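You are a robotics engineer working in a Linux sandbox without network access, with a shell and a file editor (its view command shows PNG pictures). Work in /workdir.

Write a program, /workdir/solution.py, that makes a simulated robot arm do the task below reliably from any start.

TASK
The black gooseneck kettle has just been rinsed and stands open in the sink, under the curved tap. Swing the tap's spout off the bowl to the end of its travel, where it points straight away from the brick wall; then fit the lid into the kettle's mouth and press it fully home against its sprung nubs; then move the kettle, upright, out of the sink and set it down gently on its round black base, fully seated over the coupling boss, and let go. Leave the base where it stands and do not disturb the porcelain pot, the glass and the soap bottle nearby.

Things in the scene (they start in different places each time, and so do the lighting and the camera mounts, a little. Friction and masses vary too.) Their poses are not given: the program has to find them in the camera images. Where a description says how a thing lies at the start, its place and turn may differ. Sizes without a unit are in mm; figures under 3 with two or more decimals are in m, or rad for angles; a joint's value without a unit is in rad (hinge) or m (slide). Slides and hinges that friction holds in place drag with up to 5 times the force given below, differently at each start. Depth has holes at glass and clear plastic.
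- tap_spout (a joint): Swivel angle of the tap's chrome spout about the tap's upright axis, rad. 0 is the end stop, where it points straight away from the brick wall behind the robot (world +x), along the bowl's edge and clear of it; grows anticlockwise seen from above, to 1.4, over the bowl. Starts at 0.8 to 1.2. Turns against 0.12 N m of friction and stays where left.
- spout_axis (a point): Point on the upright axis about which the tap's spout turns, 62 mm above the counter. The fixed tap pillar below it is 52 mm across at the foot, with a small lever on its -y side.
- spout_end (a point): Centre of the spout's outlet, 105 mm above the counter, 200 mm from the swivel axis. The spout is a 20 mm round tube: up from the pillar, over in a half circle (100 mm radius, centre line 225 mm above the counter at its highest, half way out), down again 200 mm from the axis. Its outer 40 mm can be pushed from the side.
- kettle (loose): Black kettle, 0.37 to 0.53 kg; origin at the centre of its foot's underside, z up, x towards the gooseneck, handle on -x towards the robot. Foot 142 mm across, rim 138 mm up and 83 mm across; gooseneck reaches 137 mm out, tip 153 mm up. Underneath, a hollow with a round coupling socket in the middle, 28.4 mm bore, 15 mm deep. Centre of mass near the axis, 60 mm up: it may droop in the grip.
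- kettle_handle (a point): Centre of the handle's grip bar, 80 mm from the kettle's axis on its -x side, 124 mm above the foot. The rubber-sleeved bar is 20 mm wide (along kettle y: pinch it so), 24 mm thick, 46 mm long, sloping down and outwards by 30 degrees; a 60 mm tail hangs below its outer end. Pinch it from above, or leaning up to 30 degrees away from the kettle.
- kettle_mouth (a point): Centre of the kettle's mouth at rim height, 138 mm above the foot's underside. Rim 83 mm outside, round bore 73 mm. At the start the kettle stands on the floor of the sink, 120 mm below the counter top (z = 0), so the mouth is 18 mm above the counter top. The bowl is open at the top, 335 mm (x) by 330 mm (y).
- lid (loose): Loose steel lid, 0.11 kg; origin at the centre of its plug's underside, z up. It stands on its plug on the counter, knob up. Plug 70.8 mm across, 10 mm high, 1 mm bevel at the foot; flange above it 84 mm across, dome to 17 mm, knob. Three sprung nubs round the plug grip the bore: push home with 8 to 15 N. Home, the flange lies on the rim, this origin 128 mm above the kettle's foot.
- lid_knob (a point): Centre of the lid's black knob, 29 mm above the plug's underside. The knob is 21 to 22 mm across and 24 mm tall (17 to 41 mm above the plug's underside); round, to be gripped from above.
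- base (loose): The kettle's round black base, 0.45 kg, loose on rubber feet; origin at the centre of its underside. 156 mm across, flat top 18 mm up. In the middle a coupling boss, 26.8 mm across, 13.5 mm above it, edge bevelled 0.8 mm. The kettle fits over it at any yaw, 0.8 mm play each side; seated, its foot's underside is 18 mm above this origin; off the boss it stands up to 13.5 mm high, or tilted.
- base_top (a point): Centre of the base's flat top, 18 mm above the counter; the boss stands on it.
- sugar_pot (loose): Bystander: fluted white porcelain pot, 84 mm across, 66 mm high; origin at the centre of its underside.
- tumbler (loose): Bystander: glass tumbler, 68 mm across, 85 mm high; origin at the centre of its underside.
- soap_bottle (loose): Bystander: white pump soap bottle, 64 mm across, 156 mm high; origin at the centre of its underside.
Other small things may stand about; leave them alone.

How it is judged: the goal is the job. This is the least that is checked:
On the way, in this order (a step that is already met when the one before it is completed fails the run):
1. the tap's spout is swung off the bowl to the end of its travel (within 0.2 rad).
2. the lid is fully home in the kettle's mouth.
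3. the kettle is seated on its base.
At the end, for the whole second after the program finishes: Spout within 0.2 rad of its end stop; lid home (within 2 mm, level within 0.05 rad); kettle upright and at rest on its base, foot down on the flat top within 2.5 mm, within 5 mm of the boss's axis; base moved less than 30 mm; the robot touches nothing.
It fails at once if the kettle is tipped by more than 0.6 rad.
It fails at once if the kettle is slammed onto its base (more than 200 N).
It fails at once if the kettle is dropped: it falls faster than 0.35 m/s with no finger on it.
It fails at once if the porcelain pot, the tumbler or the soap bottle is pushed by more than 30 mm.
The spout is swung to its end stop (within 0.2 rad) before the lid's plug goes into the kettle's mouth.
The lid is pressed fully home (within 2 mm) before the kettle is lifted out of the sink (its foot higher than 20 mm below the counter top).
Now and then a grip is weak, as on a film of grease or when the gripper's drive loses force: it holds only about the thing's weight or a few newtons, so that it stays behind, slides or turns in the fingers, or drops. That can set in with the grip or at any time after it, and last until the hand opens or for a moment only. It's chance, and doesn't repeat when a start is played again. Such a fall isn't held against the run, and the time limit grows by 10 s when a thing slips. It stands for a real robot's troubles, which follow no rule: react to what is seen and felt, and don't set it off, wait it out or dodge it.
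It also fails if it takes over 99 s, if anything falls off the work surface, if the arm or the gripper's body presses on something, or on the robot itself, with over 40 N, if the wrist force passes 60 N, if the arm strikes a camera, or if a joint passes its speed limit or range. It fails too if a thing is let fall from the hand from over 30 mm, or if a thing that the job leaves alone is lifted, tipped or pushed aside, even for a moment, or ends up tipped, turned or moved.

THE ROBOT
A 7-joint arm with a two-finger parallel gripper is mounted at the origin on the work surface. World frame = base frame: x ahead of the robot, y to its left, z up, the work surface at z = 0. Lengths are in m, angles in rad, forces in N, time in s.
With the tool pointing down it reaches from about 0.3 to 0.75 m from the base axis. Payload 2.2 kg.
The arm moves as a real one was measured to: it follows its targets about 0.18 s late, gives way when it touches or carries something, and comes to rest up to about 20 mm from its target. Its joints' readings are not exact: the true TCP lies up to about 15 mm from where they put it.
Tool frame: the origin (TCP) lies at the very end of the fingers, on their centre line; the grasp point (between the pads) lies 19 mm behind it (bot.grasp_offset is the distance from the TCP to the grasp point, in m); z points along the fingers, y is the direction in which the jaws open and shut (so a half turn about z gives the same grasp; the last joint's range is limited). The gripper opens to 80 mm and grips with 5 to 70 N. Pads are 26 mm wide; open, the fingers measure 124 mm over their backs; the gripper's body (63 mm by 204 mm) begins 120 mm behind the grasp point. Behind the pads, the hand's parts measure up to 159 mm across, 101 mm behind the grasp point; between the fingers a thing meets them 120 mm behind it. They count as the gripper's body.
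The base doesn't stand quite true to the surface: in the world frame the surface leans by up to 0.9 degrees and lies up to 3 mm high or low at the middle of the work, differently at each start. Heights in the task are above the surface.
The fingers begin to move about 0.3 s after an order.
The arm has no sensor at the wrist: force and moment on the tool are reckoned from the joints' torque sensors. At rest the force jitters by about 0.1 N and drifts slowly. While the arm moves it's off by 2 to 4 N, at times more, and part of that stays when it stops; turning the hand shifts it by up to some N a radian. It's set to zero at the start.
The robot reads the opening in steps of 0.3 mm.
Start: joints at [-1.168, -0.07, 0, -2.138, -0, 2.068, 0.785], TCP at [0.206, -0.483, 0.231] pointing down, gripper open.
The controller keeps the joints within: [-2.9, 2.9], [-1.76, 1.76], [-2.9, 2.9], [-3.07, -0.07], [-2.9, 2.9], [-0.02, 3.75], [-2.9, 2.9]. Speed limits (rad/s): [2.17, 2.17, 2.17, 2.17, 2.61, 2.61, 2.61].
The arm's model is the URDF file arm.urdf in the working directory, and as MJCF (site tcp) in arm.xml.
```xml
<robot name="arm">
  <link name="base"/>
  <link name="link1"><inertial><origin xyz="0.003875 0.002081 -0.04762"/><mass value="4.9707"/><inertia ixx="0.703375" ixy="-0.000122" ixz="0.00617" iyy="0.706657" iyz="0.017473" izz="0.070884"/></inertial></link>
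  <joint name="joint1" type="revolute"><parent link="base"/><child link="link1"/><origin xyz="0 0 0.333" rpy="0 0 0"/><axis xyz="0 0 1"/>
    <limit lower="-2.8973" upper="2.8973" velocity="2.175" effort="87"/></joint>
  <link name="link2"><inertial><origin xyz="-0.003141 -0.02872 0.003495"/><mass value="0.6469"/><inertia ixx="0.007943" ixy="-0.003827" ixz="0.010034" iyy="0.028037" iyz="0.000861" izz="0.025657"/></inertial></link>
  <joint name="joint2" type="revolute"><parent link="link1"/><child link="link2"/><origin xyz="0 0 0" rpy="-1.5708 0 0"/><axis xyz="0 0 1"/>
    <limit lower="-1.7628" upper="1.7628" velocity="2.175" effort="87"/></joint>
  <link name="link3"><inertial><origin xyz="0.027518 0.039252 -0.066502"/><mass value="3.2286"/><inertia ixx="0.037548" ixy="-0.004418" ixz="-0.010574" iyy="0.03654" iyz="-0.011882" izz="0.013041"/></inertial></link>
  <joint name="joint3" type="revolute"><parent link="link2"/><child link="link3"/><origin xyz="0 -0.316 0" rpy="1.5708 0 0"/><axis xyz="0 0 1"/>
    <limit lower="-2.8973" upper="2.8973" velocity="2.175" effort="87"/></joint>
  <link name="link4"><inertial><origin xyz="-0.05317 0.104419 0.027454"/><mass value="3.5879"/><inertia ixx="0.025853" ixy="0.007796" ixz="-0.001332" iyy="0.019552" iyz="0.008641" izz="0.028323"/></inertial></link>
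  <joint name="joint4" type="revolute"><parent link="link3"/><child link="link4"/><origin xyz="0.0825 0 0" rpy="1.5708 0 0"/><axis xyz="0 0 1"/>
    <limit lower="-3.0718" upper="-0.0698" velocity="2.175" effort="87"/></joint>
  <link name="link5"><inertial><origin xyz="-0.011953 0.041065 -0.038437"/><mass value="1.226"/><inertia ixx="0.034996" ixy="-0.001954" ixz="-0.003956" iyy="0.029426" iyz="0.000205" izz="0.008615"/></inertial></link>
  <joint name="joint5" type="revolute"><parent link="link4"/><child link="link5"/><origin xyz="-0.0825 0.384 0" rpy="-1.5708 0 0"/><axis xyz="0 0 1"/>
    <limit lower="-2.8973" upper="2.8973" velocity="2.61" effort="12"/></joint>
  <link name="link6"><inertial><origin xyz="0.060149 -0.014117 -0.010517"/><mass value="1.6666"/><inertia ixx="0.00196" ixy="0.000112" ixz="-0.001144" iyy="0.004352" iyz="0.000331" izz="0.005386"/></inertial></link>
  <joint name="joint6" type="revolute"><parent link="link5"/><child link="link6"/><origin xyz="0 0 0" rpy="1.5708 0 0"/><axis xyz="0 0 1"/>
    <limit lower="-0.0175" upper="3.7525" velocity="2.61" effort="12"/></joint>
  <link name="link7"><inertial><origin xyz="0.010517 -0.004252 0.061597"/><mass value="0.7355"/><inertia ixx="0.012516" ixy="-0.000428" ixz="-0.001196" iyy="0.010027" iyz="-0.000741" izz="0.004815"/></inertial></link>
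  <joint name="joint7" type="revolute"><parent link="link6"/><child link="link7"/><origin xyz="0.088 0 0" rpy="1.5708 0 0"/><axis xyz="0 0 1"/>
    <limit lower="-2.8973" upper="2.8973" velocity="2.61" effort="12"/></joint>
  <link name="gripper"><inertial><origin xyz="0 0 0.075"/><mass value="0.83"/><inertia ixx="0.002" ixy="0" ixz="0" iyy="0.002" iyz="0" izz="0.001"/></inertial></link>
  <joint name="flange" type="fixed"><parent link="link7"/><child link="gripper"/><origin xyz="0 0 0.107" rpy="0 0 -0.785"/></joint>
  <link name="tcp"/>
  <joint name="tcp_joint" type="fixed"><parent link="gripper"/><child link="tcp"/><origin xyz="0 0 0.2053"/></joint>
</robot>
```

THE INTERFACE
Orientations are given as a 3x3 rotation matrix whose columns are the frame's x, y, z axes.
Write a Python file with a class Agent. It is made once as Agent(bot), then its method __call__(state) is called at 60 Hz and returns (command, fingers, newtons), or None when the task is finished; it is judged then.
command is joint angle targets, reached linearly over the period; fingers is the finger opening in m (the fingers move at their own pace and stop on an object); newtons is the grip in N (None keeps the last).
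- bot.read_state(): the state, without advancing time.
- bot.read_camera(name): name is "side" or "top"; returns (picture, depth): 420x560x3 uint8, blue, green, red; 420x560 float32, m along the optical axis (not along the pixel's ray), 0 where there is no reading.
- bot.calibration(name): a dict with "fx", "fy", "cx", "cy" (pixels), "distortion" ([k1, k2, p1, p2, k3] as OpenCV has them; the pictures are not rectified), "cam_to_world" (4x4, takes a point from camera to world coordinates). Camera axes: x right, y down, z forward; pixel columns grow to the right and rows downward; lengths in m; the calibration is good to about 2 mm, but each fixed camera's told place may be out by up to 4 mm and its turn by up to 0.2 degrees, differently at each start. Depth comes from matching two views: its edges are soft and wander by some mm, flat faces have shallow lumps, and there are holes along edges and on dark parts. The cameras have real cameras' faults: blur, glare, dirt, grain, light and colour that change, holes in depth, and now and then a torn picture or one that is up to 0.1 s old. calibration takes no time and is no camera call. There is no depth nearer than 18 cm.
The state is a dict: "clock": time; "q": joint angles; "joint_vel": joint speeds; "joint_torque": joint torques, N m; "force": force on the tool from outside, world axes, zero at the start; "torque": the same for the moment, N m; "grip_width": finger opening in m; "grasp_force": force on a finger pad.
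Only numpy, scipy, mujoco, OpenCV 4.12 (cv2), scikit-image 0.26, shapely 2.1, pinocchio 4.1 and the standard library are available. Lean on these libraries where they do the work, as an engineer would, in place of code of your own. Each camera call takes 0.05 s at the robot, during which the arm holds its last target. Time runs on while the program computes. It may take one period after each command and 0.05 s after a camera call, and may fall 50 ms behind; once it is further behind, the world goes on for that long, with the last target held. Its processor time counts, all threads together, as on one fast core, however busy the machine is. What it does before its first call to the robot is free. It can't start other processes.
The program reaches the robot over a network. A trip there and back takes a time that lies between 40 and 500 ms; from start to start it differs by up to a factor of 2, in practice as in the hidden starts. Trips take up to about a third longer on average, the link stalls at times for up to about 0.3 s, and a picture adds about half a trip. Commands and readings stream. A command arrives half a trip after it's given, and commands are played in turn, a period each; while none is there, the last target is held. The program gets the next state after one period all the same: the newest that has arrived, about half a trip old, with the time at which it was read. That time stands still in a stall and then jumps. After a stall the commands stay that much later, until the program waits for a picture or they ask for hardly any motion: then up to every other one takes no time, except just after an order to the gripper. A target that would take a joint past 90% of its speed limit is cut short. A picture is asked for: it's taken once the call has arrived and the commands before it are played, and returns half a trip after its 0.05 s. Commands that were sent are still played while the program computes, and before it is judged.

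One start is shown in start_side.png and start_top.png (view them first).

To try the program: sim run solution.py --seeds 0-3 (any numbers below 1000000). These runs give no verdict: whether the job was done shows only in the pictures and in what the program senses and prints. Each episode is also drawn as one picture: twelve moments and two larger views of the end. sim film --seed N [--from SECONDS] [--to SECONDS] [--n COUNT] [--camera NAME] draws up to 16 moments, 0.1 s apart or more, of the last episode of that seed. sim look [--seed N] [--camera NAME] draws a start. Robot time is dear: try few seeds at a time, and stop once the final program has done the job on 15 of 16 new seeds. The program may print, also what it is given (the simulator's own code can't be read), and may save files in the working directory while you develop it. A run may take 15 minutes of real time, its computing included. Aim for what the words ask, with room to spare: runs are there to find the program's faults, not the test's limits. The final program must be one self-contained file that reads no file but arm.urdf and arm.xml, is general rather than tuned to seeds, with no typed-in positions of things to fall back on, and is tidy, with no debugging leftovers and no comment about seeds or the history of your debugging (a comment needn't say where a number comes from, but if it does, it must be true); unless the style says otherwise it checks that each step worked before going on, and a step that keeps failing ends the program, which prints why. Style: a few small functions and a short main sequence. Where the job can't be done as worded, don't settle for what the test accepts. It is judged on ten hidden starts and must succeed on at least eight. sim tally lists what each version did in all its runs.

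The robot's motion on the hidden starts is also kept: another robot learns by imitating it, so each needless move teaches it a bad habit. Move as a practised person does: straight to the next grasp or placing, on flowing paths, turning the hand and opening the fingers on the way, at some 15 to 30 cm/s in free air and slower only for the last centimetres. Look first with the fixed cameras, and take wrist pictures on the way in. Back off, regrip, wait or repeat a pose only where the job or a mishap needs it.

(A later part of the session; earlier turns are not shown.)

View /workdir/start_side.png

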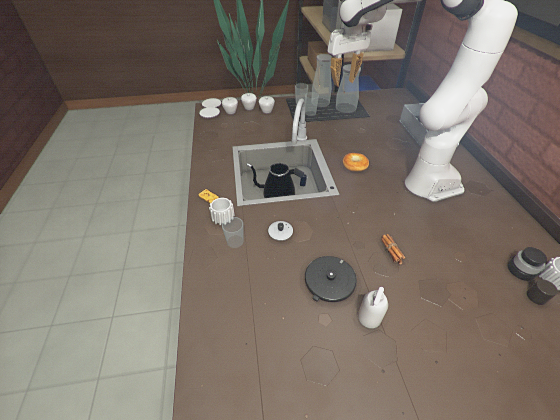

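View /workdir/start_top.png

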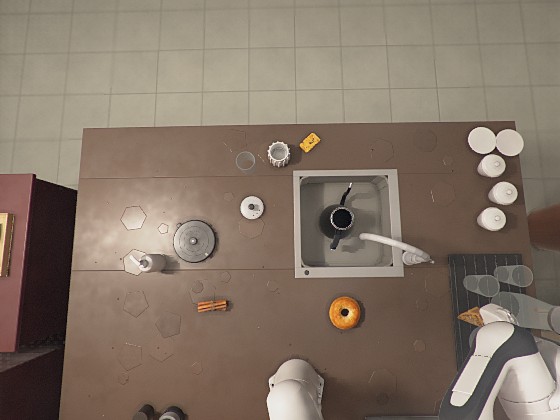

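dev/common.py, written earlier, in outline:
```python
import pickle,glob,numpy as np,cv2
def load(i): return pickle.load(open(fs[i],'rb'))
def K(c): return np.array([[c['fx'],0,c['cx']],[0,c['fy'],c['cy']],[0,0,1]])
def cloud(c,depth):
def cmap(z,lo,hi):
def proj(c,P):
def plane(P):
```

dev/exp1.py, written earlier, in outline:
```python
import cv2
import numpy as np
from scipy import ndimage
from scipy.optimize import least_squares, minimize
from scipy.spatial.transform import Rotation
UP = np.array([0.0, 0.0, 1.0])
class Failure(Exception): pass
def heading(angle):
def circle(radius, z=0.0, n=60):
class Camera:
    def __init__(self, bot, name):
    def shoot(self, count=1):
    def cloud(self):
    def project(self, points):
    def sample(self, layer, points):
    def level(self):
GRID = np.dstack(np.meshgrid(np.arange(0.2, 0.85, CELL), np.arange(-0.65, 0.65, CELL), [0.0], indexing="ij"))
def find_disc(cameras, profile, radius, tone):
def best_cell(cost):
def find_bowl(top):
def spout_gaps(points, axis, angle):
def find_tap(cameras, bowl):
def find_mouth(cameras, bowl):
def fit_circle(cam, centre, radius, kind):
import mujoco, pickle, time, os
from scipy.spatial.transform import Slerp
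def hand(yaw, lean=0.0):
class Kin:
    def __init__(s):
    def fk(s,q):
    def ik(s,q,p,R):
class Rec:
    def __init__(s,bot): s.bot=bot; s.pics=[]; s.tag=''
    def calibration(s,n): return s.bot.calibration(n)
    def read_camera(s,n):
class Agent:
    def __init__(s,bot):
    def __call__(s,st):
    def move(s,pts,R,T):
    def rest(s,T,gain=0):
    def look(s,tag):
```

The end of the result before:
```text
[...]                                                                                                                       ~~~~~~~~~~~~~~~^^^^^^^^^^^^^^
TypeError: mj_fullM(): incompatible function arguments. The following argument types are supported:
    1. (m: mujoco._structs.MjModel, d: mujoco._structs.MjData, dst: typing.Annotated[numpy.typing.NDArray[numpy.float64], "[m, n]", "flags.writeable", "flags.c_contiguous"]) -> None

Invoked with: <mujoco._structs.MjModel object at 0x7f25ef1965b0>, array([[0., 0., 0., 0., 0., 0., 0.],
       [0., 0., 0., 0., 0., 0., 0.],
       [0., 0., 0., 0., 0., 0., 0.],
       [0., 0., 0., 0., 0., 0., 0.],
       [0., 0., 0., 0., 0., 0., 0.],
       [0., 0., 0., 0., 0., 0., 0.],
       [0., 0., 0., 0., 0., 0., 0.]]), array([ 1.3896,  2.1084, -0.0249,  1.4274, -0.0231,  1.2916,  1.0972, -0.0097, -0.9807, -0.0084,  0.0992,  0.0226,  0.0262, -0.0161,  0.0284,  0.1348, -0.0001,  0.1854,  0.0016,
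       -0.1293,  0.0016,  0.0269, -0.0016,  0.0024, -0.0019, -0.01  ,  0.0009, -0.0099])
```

```bash
cd /workdir; cat > dev/id.py <<'E'
from common import *
from exp1 import *
from scipy.signal import savgol_filter
k=Kin(); D=[]
for f in sorted(glob.glob('dev/data/e1_*')):
    L=pickle.load(open(f,'rb'))['log']
    t=np.array([l[0]['clock'] for l in L]); q=np.array([l[0]['q'] for l in L]); c=np.array([l[2] for l in L]); v=np.array([l[0]['joint_vel'] for l in L]); tq=np.array([l[0]['joint_torque'] for l in L])
    cut=np.r_[0,np.where(np.diff(t)>0.05)[0]+1,len(t)]; bad=np.zeros(len(t),bool)
    for a,b in zip(cut,cut[1:]):
        T=np.arange(b-a)*DT; T+=np.median(t[a:b]-T); bad[a]=True; bad[a:b]|=abs(T-t[a:b])>0.02
        for X in (q,v,tq): X[a:b]=np.array([np.interp(T,t[a:b],x) for x in X[a:b].T]).T
    a=savgol_filter(v,7,2,deriv=1,delta=DT,axis=0); J=[];dyn=[];g=[]
    for i in range(len(t)):
        J.append(k.fk(q[i])[2]); k.d.qvel[:]=v[i]; mujoco.mj_forward(k.m,k.d); b=k.d.qfrc_bias.copy(); M=np.zeros((7,7)); mujoco.mj_fullM(k.m,k.d,M)
        k.d.qvel[:]=0; mujoco.mj_forward(k.m,k.d); g.append(k.d.qfrc_bias.copy()); dyn.append(M@a[i]+b-g[-1])
    bad|=((t>4.7)&(t<8.3))|np.r_[False,abs(np.diff(c,axis=0)).max(1)>0.03]
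    ok=~ndimage.binary_dilation(bad,iterations=12); print(ok.mean())
    D.append((t,q,c,v,np.array(J),np.array(dyn),ok,tq-np.array(g)))
for t,q,c,v,J,dyn,ok,ex in D:
  for dl in (4,5,6,7,8,9,10,11):
    e=np.roll(c,dl,0)-q
    A=[];B=[]
    P=lambda x,sl:np.einsum('nij,ni->nj',J[:,sl],np.einsum('nij,nj->ni',J[:,sl],x))
    Kq=np.array([40,30,50,25,35,25,10.])
    for j in range(7):
        m=ok&(abs(v[:,j])>0.01); oh=np.eye(7)[j]; n=m.sum()
        A.append(np.c_[P(e,slice(0,3))[m,j],P(e,slice(3,6))[m,j],-P(v,slice(0,3))[m,j],-P(v,slice(3,6))[m,j],-dyn[m,j],-np.outer(v[m,j],oh),-np.outer(np.sign(v[m,j]),oh),-np.outer(np.ones(n),oh)]); B.append(-Kq[j]*e[m,j])
    A=np.vstack(A);B=np.concatenate(B); w=np.linalg.lstsq(A,B,rcond=None)[0]
    print(dl,np.std(A@w-B).round(3),w[:5].round(2),w[5:12].round(1),w[12:19].round(2),w[19:].round(2))
  for dl in (6,7,8):
    e=np.roll(c,dl,0)-q
    Kq=np.array([40,30,50,25,35,25,10.])
    for kx,kr in((400,15),(750,15)):
      tau=Kq*e+kx*P(e,slice(0,3))+kr*P(e,slice(3,6)); A=[];B=[]
      for j in range(7):
        m=ok&(abs(v[:,j])>0.01); oh=np.eye(7)[j]; n=m.sum()
        A.append(np.c_[P(v,slice(0,3))[m,j],P(v,slice(3,6))[m,j],dyn[m,j],np.outer(v[m,j],oh),np.outer(np.sign(v[m,j]),oh),np.outer(np.ones(n),oh)]); B.append(tau[m,j])
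      A=np.vstack(A);B=np.concatenate(B); w=np.linalg.lstsq(A,B,rcond=None)[0]
      print('fixed',dl,kx,np.std(A@w-B).round(3),w[:3].round(2),w[3:10].round(1),w[10:17].round(2),w[17:].round(2))
E
python dev/id.py
```

```text
0.585635359116022
0.613950276243094
4 0.506 [ 9.44 -3.42  1.08 -0.86  0.8 ] [ 8.7  7.5 18.   6.   6.2  5.4  2.3] [0.56 0.52 0.18 0.46 0.94 0.36 0.22] [-0.13 -0.18 -0.09  0.3   0.06 -0.27 -0.02]
5 0.464 [14.86 -3.48  1.99 -0.84  0.73] [ 8.1  7.2 16.8  5.8  5.9  5.   2.2] [0.55 0.52 0.21 0.46 0.92 0.38 0.21] [-0.14 -0.21 -0.1   0.31  0.05 -0.26 -0.02]
6 0.426 [19.51 -3.56  2.6  -0.82  0.65] [ 7.5  6.9 15.6  5.6  5.7  4.6  2.1] [0.54 0.52 0.24 0.46 0.9  0.39 0.2 ] [-0.14 -0.24 -0.11  0.31  0.05 -0.25 -0.02]
7 0.394 [22.73 -3.65  2.83 -0.8   0.58] [ 6.9  6.5 14.5  5.3  5.3  4.2  2. ] [0.53 0.52 0.26 0.46 0.88 0.4  0.19] [-0.15 -0.26 -0.11  0.3   0.04 -0.25 -0.02]
8 0.367 [23.82 -3.75  2.64 -0.78  0.5 ] [ 6.3  6.2 13.3  5.1  5.   3.9  1.9] [0.52 0.52 0.28 0.46 0.86 0.41 0.18] [-0.15 -0.27 -0.11  0.29  0.03 -0.25 -0.02]
9 0.345 [22.32 -3.86  2.06 -0.75  0.41] [ 5.7  5.8 12.1  4.8  4.6  3.5  1.7] [0.51 0.52 0.3  0.45 0.84 0.41 0.18] [-0.15 -0.28 -0.11  0.27  0.03 -0.25 -0.01]
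10 0.33 [18.2  -3.95  1.19 -0.72  0.33] [ 5.1  5.4 10.9  4.5  4.3  3.1  1.6] [0.5  0.51 0.32 0.44 0.83 0.41 0.17] [-0.14 -0.27 -0.11  0.24  0.02 -0.26 -0.01]
11 0.32 [12.01 -4.03  0.22 -0.69  0.25] [4.5 5.  9.8 4.2 3.9 2.8 1.5] [0.49 0.5  0.33 0.42 0.81 0.4  0.17] [-0.13 -0.25 -0.11  0.2   0.02 -0.27 -0.01]
fixed 6 400 0.96 [71.65  4.05  2.08] [ 6.9  5.3 32.4  6.3  5.7  2.8  2.3] [0.64 1.1  0.35 1.47 0.8  1.13 0.21] [-0.69 -1.82 -0.38  1.69  0.02  0.48  0.21]
fixed 6 750 1.394 [137.08   4.2    3.19] [ 6.3  3.6 39.9  6.8  6.   1.6  2.2] [0.71 1.63 0.48 2.38 0.78 1.61 0.2 ] [-1.04 -3.23 -0.65  2.92 -0.01  1.16  0.22]
fixed 7 400 0.908 [65.67  3.84  1.86] [ 6.3  5.1 32.3  6.2  5.4  2.3  2.2] [0.64 1.05 0.31 1.45 0.77 1.11 0.18] [-0.74 -1.81 -0.4   1.64  0.01  0.46  0.24]
fixed 7 750 1.298 [125.94   3.97   2.88] [ 5.7  3.6 40.3  6.9  5.7  1.1  2.2] [0.71 1.55 0.41 2.36 0.75 1.57 0.18] [-1.11 -3.19 -0.66  2.84 -0.02  1.12  0.25]
fixed 8 400 0.87 [59.6   3.62  1.66] [ 5.7  4.9 32.1  6.1  5.1  1.9  2.2] [0.65 1.01 0.28 1.44 0.74 1.09 0.16] [-0.78 -1.8  -0.41  1.59  0.    0.45  0.27]
fixed 8 750 1.227 [114.64   3.74   2.58] [ 5.1  3.5 40.5  6.9  5.3  0.6  2.1] [0.71 1.47 0.35 2.33 0.71 1.53 0.15] [-1.17 -3.15 -0.66  2.76 -0.03  1.09  0.28]
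4 0.461 [21.92  2.79  1.23  0.67  0.94] [ 8.7  7.2 -3.9  5.7  5.6  5.   1.8] [0.54 0.62 0.74 0.56 1.03 0.38 0.4 ] [ 0.   -0.23 -0.12  0.27 -0.06 -0.2  -0.08]
5 0.404 [34.28  3.81  3.15  0.85  0.88] [ 8.1  6.9 -2.7  5.5  5.2  4.6  1.7] [0.52 0.61 0.73 0.57 1.   0.41 0.41] [-0.01 -0.29 -0.12  0.31 -0.05 -0.18 -0.08]
6 0.35 [47.54  4.9   4.86  1.02  0.82] [ 7.5  6.6 -1.5  5.4  4.8  4.1  1.6] [0.5  0.61 0.72 0.58 0.98 0.45 0.41] [-0.01 -0.34 -0.11  0.36 -0.04 -0.16 -0.08]
7 0.299 [60.8   5.94  6.17  1.14  0.76] [ 6.8  6.3 -0.6  5.3  4.4  3.7  1.4] [0.48 0.6  0.71 0.6  0.96 0.49 0.42] [-0.02 -0.4  -0.11  0.4  -0.03 -0.14 -0.07]
8 0.254 [72.67  6.69  6.9   1.18  0.68] [ 6.2  5.9 -0.   5.1  4.   3.3  1.3] [0.47 0.59 0.69 0.61 0.94 0.52 0.42] [-0.04 -0.44 -0.12  0.44 -0.02 -0.13 -0.07]
9 0.216 [81.51  6.88  6.93  1.1   0.6 ] [5.5 5.6 0.2 4.9 3.6 2.9 1.2] [0.47 0.57 0.67 0.62 0.92 0.54 0.42] [-0.05 -0.47 -0.13  0.46 -0.01 -0.12 -0.06]
10 0.187 [86.1   6.36  6.25  0.91  0.52] [4.8 5.2 0.1 4.7 3.1 2.5 1. ] [0.47 0.55 0.66 0.62 0.9  0.54 0.41] [-0.06 -0.48 -0.14  0.46 -0.01 -0.11 -0.06]
11 0.169 [86.07  5.24  5.03  0.66  0.42] [ 4.1  4.8 -0.3  4.4  2.7  2.1  0.9] [0.47 0.53 0.63 0.61 0.89 0.53 0.39] [-0.07 -0.47 -0.15  0.45 -0.   -0.12 -0.06]
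fixed 6 400 0.672 [64.42  3.26  1.89] [ 7.3  5.8 16.8  6.6  4.7  3.   1.4] [0.46 0.94 0.8  1.36 0.99 0.99 0.54] [-0.04 -1.69 -0.06  1.61 -0.09  0.45 -0.07]
fixed 6 750 1.167 [124.19   3.43   2.87] [ 6.9  4.9 31.3  7.9  4.7  2.2  1.4] [0.5  1.27 0.82 2.12 1.03 1.41 0.53] [-0.1  -3.   -0.08  2.83 -0.15  1.07 -0.04]
fixed 7 400 0.58 [58.66  3.01  1.68] [ 6.6  5.7 15.1  6.5  4.4  2.6  1.3] [0.44 0.86 0.76 1.34 0.96 1.   0.53] [-0.07 -1.65 -0.11  1.58 -0.08  0.43 -0.06]
fixed 7 750 1.029 [113.47   3.16   2.56] [ 6.1  4.9 28.3  7.9  4.4  1.6  1.3] [0.47 1.13 0.77 2.11 0.99 1.41 0.52] [-0.16 -2.91 -0.16  2.78 -0.14  1.03 -0.04]
fixed 8 400 0.505 [52.8   2.76  1.49] [ 5.9  5.6 13.4  6.4  3.9  2.2  1.2] [0.43 0.78 0.73 1.33 0.93 1.   0.52] [-0.11 -1.6  -0.16  1.56 -0.07  0.41 -0.05]
fixed 8 750 0.918 [102.53   2.89   2.28] [ 5.4  5.  25.3  7.8  3.9  1.1  1.2] [0.45 1.   0.73 2.1  0.95 1.41 0.51] [-0.21 -2.82 -0.25  2.72 -0.13  0.99 -0.03]
```

```bash
cd /workdir; cat > dev/id2.py <<'E'
import os; os.environ['OMP_NUM_THREADS']=os.environ['OPENBLAS_NUM_THREADS']='1'
from common import *
from exp1 import *
from multiprocessing import Pool
import sys
H=1/120
def prep(f):
    L=pickle.load(open(f,'rb'))['log']
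    t=np.array([l[0]['clock'] for l in L]); q=np.array([l[0]['q'] for l in L]); c=np.array([l[2] for l in L]); F=np.array([l[0]['force'] for l in L])
    cut=np.r_[0,np.where(np.diff(t)>0.15)[0]+1,len(t)]; T=t.copy()
    for a,b in zip(cut,cut[1:]):
        x=np.arange(b-a)*DT; T[a:b]=x+np.median(t[a:b]-x)
    ts=np.arange(8.2,t[-1],H); k=Kin(); Q=np.array([np.interp(ts,t,x) for x in q.T]).T; Js=[];Ms=[]
    for x in Q:
        Js.append(k.fk(x)[2]); mujoco.mj_forward(k.m,k.d); M=np.zeros((7,7)); mujoco.mj_fullM(k.m,k.d,M); Ms.append(M)
    T2=np.ravel(np.c_[T,np.r_[T[1:]-DT,T[-1]]+1e-6]); 
    return ts,Q,np.array(Js),np.array(Ms),np.maximum.accumulate(T2),np.repeat(c,2,0)
def sim(X,data):
    # batched over parameter sets
    ts,Q,Js,Ms,T,c=data; n=len(X); E=np.exp(X)
    Kq,Dq,f,c0=E[:,:7],E[:,7:14],E[:,14:21],X[:,21:28]; Kx=np.repeat(E[:,28:30],3,1); Dx=np.repeat(E[:,30:32],3,1)
    C=np.array([[np.interp(ts-d,T,x) for x in c.T] for d in X[:,32]*.1]).transpose(2,0,1)
    q=np.tile(Q[0],(n,1)); v=np.tile((Q[2]-Q[0])/2/H,(n,1)); out=[]; fr=np.zeros((n,7)); I=np.eye(7)
    for i in range(len(ts)):
        out.append(q); J=Js[i]; K_=Kq[:,None]*I+(J.T*Kx[:,None])@J; D_=Dq[:,None]*I+(J.T*Dx[:,None])@J
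        A=Ms[i]+H*D_+H*H*K_; b=v@Ms[i]+H*((K_@(C[i]-q)[...,None])[...,0]-c0)
        for _ in range(4):
            for j in range(7):
                r=b[:,j]-(A[:,j]*v).sum(1)+A[:,j,j]*v[:,j]; v[:,j]=np.sign(r)*np.maximum(abs(r)-H*f[:,j],0)/A[:,j,j]
        q=q+H*v
    return np.array(out).transpose(1,0,2)
def fit(f):
    data=prep(f)
    x0=np.r_[np.log([40,30,50,25,35,25,10]),np.log([4,6,5,5,3,2,1]),np.log([.5,.8,.7,.9,.9,.7,.4]),np.zeros(7),np.log([400,15,37,2]),1.3]
    res=lambda X:np.c_[(sim(X,data)-data[1])[:,60::4].reshape(len(X),-1)*1e3,(X-x0)*3]
    def jac(x):
        r=res(np.vstack([x,x+0.01*np.eye(len(x))])); return ((r[1:]-r[0])/0.01).T
    r=least_squares(lambda x:res(x[None])[0],x0,jac,loss='soft_l1',max_nfev=25); x=r.x; E=np.exp(x)
    print('Kq',E[:7].round(1),'Dq',E[7:14].round(1),'\nf',E[14:21].round(2),'c',x[21:28].round(2),'Kx,Dx',E[28:32].round(1),'delay',x[32]*.1,'rms',r.fun[:-33].reshape(-1,7).std(0))
    return x
if __name__=='__main__':
    xs=Pool(2).map(fit,sorted(glob.glob('dev/data/e1_*'))); np.save('dev/armfit.npy',xs)
E
time python dev/id2.py
```

```text
Kq [54.5 40.  28.4 46.6 47.6 52.4 11.8] Dq [4.8 6.1 6.  8.  3.4 3.7 1. ] 
f [0.63 1.44 0.68 1.3  1.14 1.17 0.6 ] c [-0.18 -1.76 -0.11  1.33 -0.01 -0.02 -0.06] Kx,Dx [315.8  18.9  23.9   2.2] delay 0.18126226231380793 rms [2.1294 1.4498 3.1164 1.8251 2.4335 1.8171 2.8624]
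Kq [ 55.7  38.9  25.5  51.3 138.   51.8   3. ] Dq [ 5.5  6.7  4.4  7.5 10.9  3.1  0.3] 
f [0.57 1.41 0.75 1.46 3.5  1.16 0.17] c [-0.24 -1.9  -0.15  1.32 -0.03 -0.01 -0.02] Kx,Dx [331.3   5.9  23.5   2.1] delay 0.1937851705278409 rms [ 5.298   2.5878  1.1125  3.5787 12.4114  2.5328 23.5252]

real	0m49.845s
user	1m36.097s
sys	0m0.325s
```

```bash
cd /workdir; cat > dev/v8.py <<'E'
from id2 import *
xs=np.load('dev/armfit.npy'); S=[]
for f in sorted(glob.glob('dev/data/e1_*')):
    data=prep(f); q=sim(xs[:1],data)[0]; ts,Q,J=data[:3]
    S+=[('joint err mrad',ts,np.clip(1e3*(q-Q),-12,12).T),('tcp err mm',ts,np.clip(1e3*np.einsum('nij,nj->ni',J[:,:3],q-Q),-5,5).T)]
plot(S,'/tmp/a.png',h=260)
E
python dev/v8.py
cat > dev/v9.py <<'E'
from common import *
from exp1 import *
k=Kin(); rows=[]
for ff in sorted(glob.glob('dev/data/e1_*')):
  d=pickle.load(open(ff,'rb')); r=[]
  for tag,nn,st,(im,dep) in d['pics']:
        if (nn,tag) in(('side','turn'),('side','down'),('top','mouth2'),('side','lid2')):
            p,R,_=k.fk(st['q']); u=proj(d['cal'][nn],np.array([p]))[0]; x,y=np.int32(u)-[28,40]
            a=im[y:y+56,x:x+56].astype('f4'); b=cv2.GaussianBlur(a,(0,0),.7); o=(b[...,2]+b[...,1]-2*b[...,0])/(b.sum(2)+30)
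            a=cv2.resize(im[y:y+56,x:x+56],None,fx=8,fy=8,interpolation=cv2.INTER_CUBIC)
            for s_ in(-1,1):
              for w in(-.013,.013):
                v=proj(d['cal'][nn],np.array([p+R@[w,s_*(st['grip_width']/2+t),-z] for t,z in((0,.1),(0,0),(.022,.06))])); cv2.polylines(a,[np.int32((v-[x,y]+.5)*8)],False,(0,255,0))
            r.append(np.vstack([a,cv2.resize(cmap(o,0,.7),None,fx=8,fy=8,interpolation=0)]))
  rows.append(np.hstack(r))
cv2.imwrite('/tmp/b.png',np.vstack(rows))
E
python dev/v9.py
```

View /tmp/a.png

View /tmp/b.png

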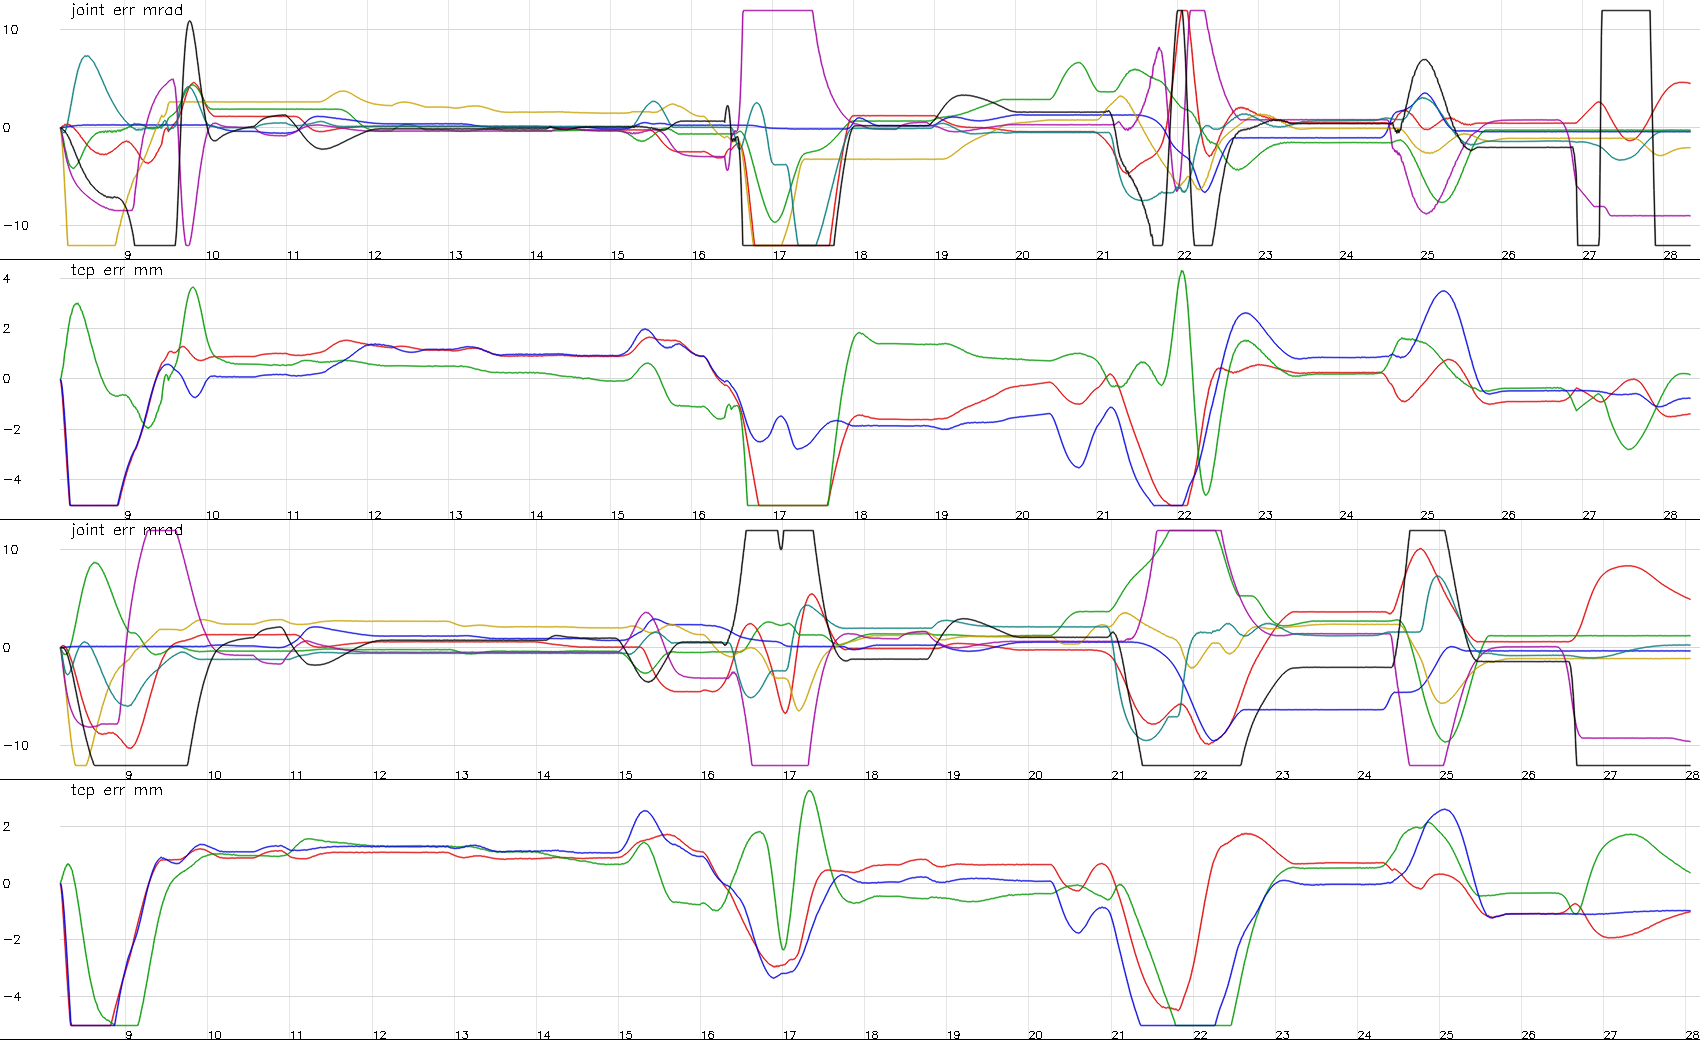

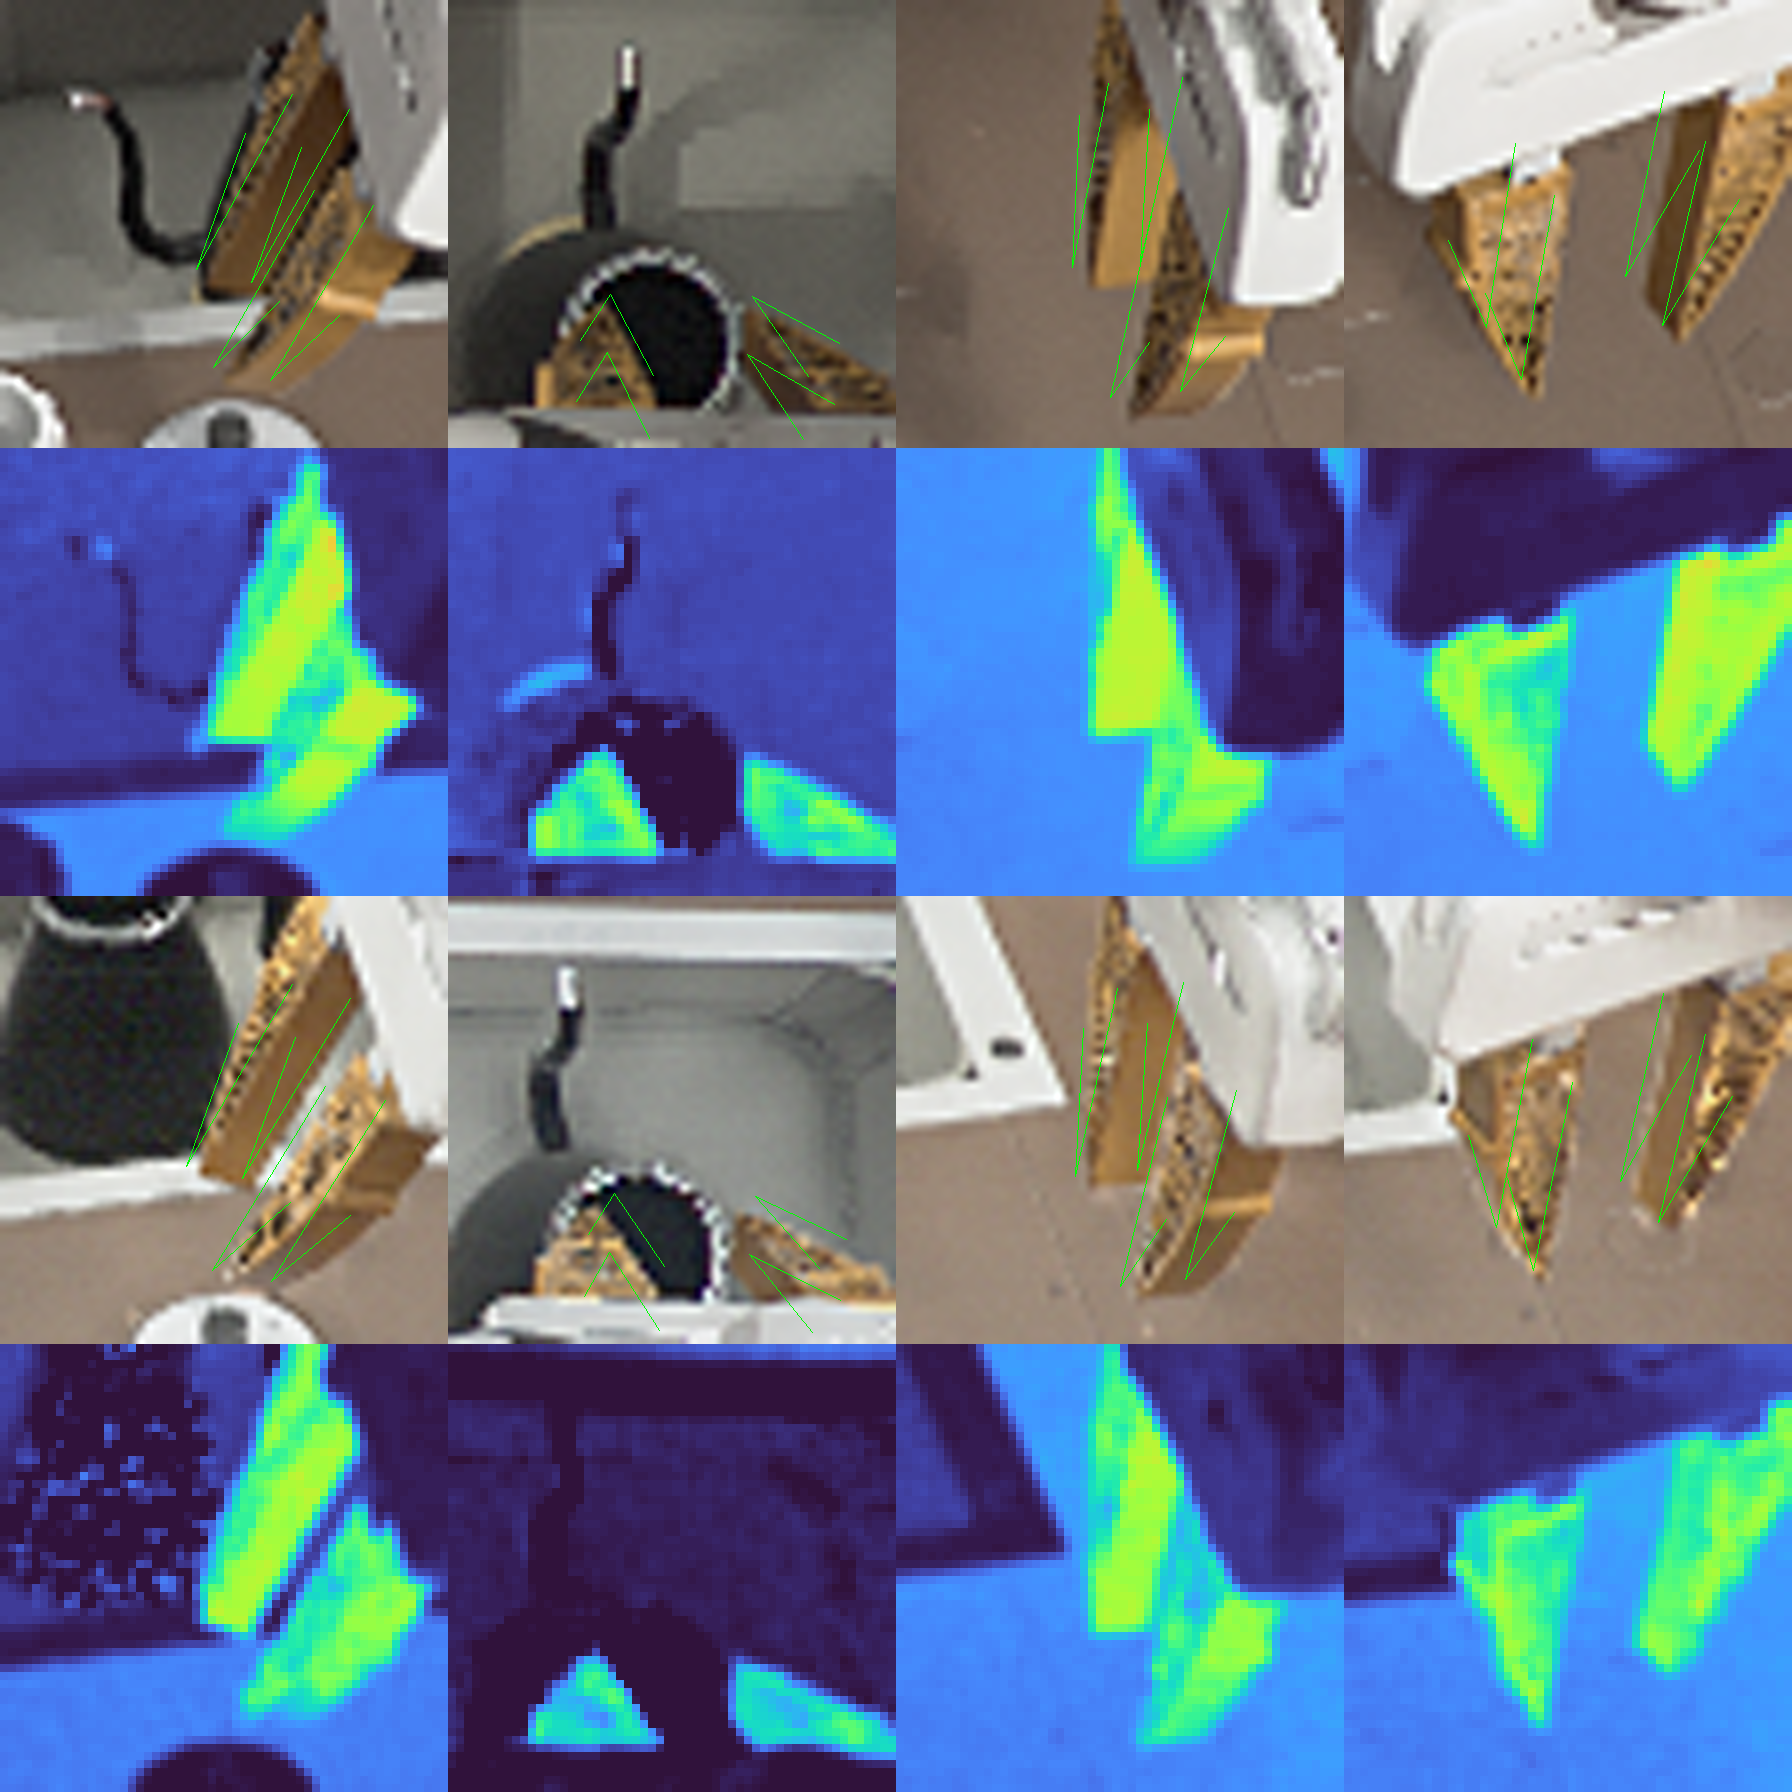

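```bash
cd /workdir; cat > dev/v10.py <<'E'
from common import *
from exp1 import *
k=Kin(); S=[]
for f in sorted(glob.glob('dev/data/e1_*')):
    L=pickle.load(open(f,'rb'))['log']
    t=np.array([l[0]['clock'] for l in L]); F=np.array([l[0]['force'] for l in L]); M=np.array([l[0]['torque'] for l in L]); Z=np.array([k.fk(l[0]['q'])[1][:,2] for l in L])
    m=t>9; hp=lambda x:(x-ndimage.uniform_filter1d(x,120,axis=0))[m].ravel()
    c=np.cross(Z,F); a=hp(c)@hp(M)/(hp(c)@hp(c)); print(a)
    S+=[('F',t,F.T),('M at tcp',t,(M-0.2053*c).T)]
    print(k.m.body_mass)
plot(S,'/tmp/a.png',h=260)
E
python dev/v10.py
cat > dev/ctl.py <<'E'
from common import *
from exp1 import *
from collections import deque
x=np.load('dev/armfit.npy')[0]; E=np.exp(x); k=Kin()
KQ=np.array([50,40,35,45,45,50,12.]); KX=np.repeat([320,19.],3); FR=np.array([.6,1.4,.7,1.3,1.1,1.15,.55]); C0=np.array([-.2,-1.8,-.1,1.3,0,0,0])
def run(seed,comp,gi,gs,delta,lag=17):
    r=np.random.default_rng(seed); Kq=E[:7]*r.uniform(.85,1.15,7); Dq=E[7:14]; f=E[14:21]*r.uniform(.8,1.2,7); c0=x[21:28]+r.normal(0,.2,7)*[1,2,1,1,.5,.5,.2]; dl=r.integers(8,14)
    Kx=np.repeat(E[28:30],3); Dx=np.repeat(E[30:32],3); R=hand(0,.45)
    q=np.array([0.3,0,0,-2.3,0,2.7,1]); p=np.array([.52,.1,.03])
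    for _ in range(20): q=k.ik(q,p,R)
    m=np.array([.55,-.2,.06]); corr=np.r_[r.normal(0,.003,2),0]
    segs=[(m,1.8),(m,.4),(m+corr-[0,0,.025],1.2),(m+corr-[0,0,.025],.4)]
    P=[]
    for g,T in segs:
        u=np.linspace(0,1,int(T*60)); u=u**3*(10-15*u+6*u*u); P+=list(p+np.outer(u,g-p)); p=g
    qd=q.copy(); v=np.zeros(7); s=np.zeros(7); trim=np.zeros(7); hist=deque([qd]*lag,lag); pipe=deque([qd]*dl,dl); err=[]
    for p in P:
        q2=k.ik(qd,p,R); dq=q2-qd; qd=q2; J=k.fk(qd)[2]; hist.append(qd)
        e=hist[0]-q; calm=np.exp(-abs(hist[-1]-hist[0]).max()/0.05)
        e=e*calm; trim+=gi*DT*e
        w=dq+gs*DT*e; s+=(np.sign(w)-s)*np.minimum(abs(w)/delta,0.2)
        pipe.append(qd+trim+np.linalg.solve(np.diag(KQ)+(J.T*KX)@J,comp*FR*s+C0))
        pm,_,J=k.fk(q); mujoco.mj_forward(k.m,k.d); M=np.zeros((7,7)); mujoco.mj_fullM(k.m,k.d,M)
        K_=np.diag(Kq)+(J.T*Kx)@J; D_=np.diag(Dq)+(J.T*Dx)@J; H=DT; A=M+H*D_+H*H*K_; b=M@v+H*(K_@(pipe[0]-q)-c0)
        for _ in range(6):
            for j in range(7):
                z=b[j]-A[j]@v+A[j,j]*v[j]; v[j]=np.sign(z)*max(abs(z)-H*f[j],0)/A[j,j]
        q=q+H*v; err.append(pm-p)
    err=np.array(err)*1e3
    return err[131],err[-30],err[-1]
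from multiprocessing import Pool
def job(a):
    o=np.array([run(s,*a) for s in range(12)]); return a,np.sqrt((o**2).mean(0)).ravel().round(1)
for r in Pool(4).map(job,[(0,0,0,.002),(0,2,0,.002),(1,0,0,.002),(1,1.5,0,.002),(1,2.5,0,.002),(1,2,1,.002),(.9,2,2,.002),(.9,2,0,.001),(.9,3,0,.001),(.8,2.5,3,.002),(.9,2.5,1,.001),(.9,2.5,1,.004)]): print(*r)
E
OMP_NUM_THREADS=1 python dev/ctl.py
```

View /tmp/a.png

```text
0.1699770521875804
[0.     4.9707 0.6469 3.2286 3.5879 1.226  1.6666 0.7355 0.83  ]
0.04273658280199251
[0.     4.9707 0.6469 3.2286 3.5879 1.226  1.6666 0.7355 0.83  ]
multiprocessing.pool.RemoteTraceback: 
"""
Traceback (most recent call last):
  File "/workdir/dev/ctl.py", line 33, in job
    o=np.array([run(s,*a) for s in range(12)]); return a,np.sqrt((o**2).mean(0)).ravel().round(1)
                ~~~^^^^^^
  File "/workdir/dev/ctl.py", line 16, in run
    qd=q.copy(); v=np.zeros(7); s=np.zeros(7); trim=np.zeros(7); hist=deque([qd]*lag,lag); pipe=deque([qd]*dl,dl); err=[]
                                                                                                ~~~~~^^^^^^^^^^^^
TypeError: an integer is required
"""

The above exception was the direct cause of the following exception:

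Traceback (most recent call last):
  File "/workdir/dev/ctl.py", line 34, in <module>
    for r in Pool(4).map(job,[(0,0,0,.002),(0,2,0,.002),(1,0,0,.002),(1,1.5,0,.002),(1,2.5,0,.002),(1,2,1,.002),(.9,2,2,.002),(.9,2,0,.001),(.9,3,0,.001),(.8,2.5,3,.002),(.9,2.5,1,.001),(.9,2.5,1,.004)]): print(*r)
             ~~~~~~~~~~~^^^^^^^^^^^^^^^^^^^^^^^^^^^^^^^^^^^^^^^^^^^^^^^^^^^^^^^^^^^^^^^^^^^^^^^^^^^^^^^^^^^^^^^^^^^^^^^^^^^^^^^^^^^^^^^^^^^^^^^^^^^^^^^^^^^^^^^^^^^^^^^^^^^^^^^^^^^^^^^^^^^^^^^^^^^^^^^^^^^
TypeError: an integer is required
```

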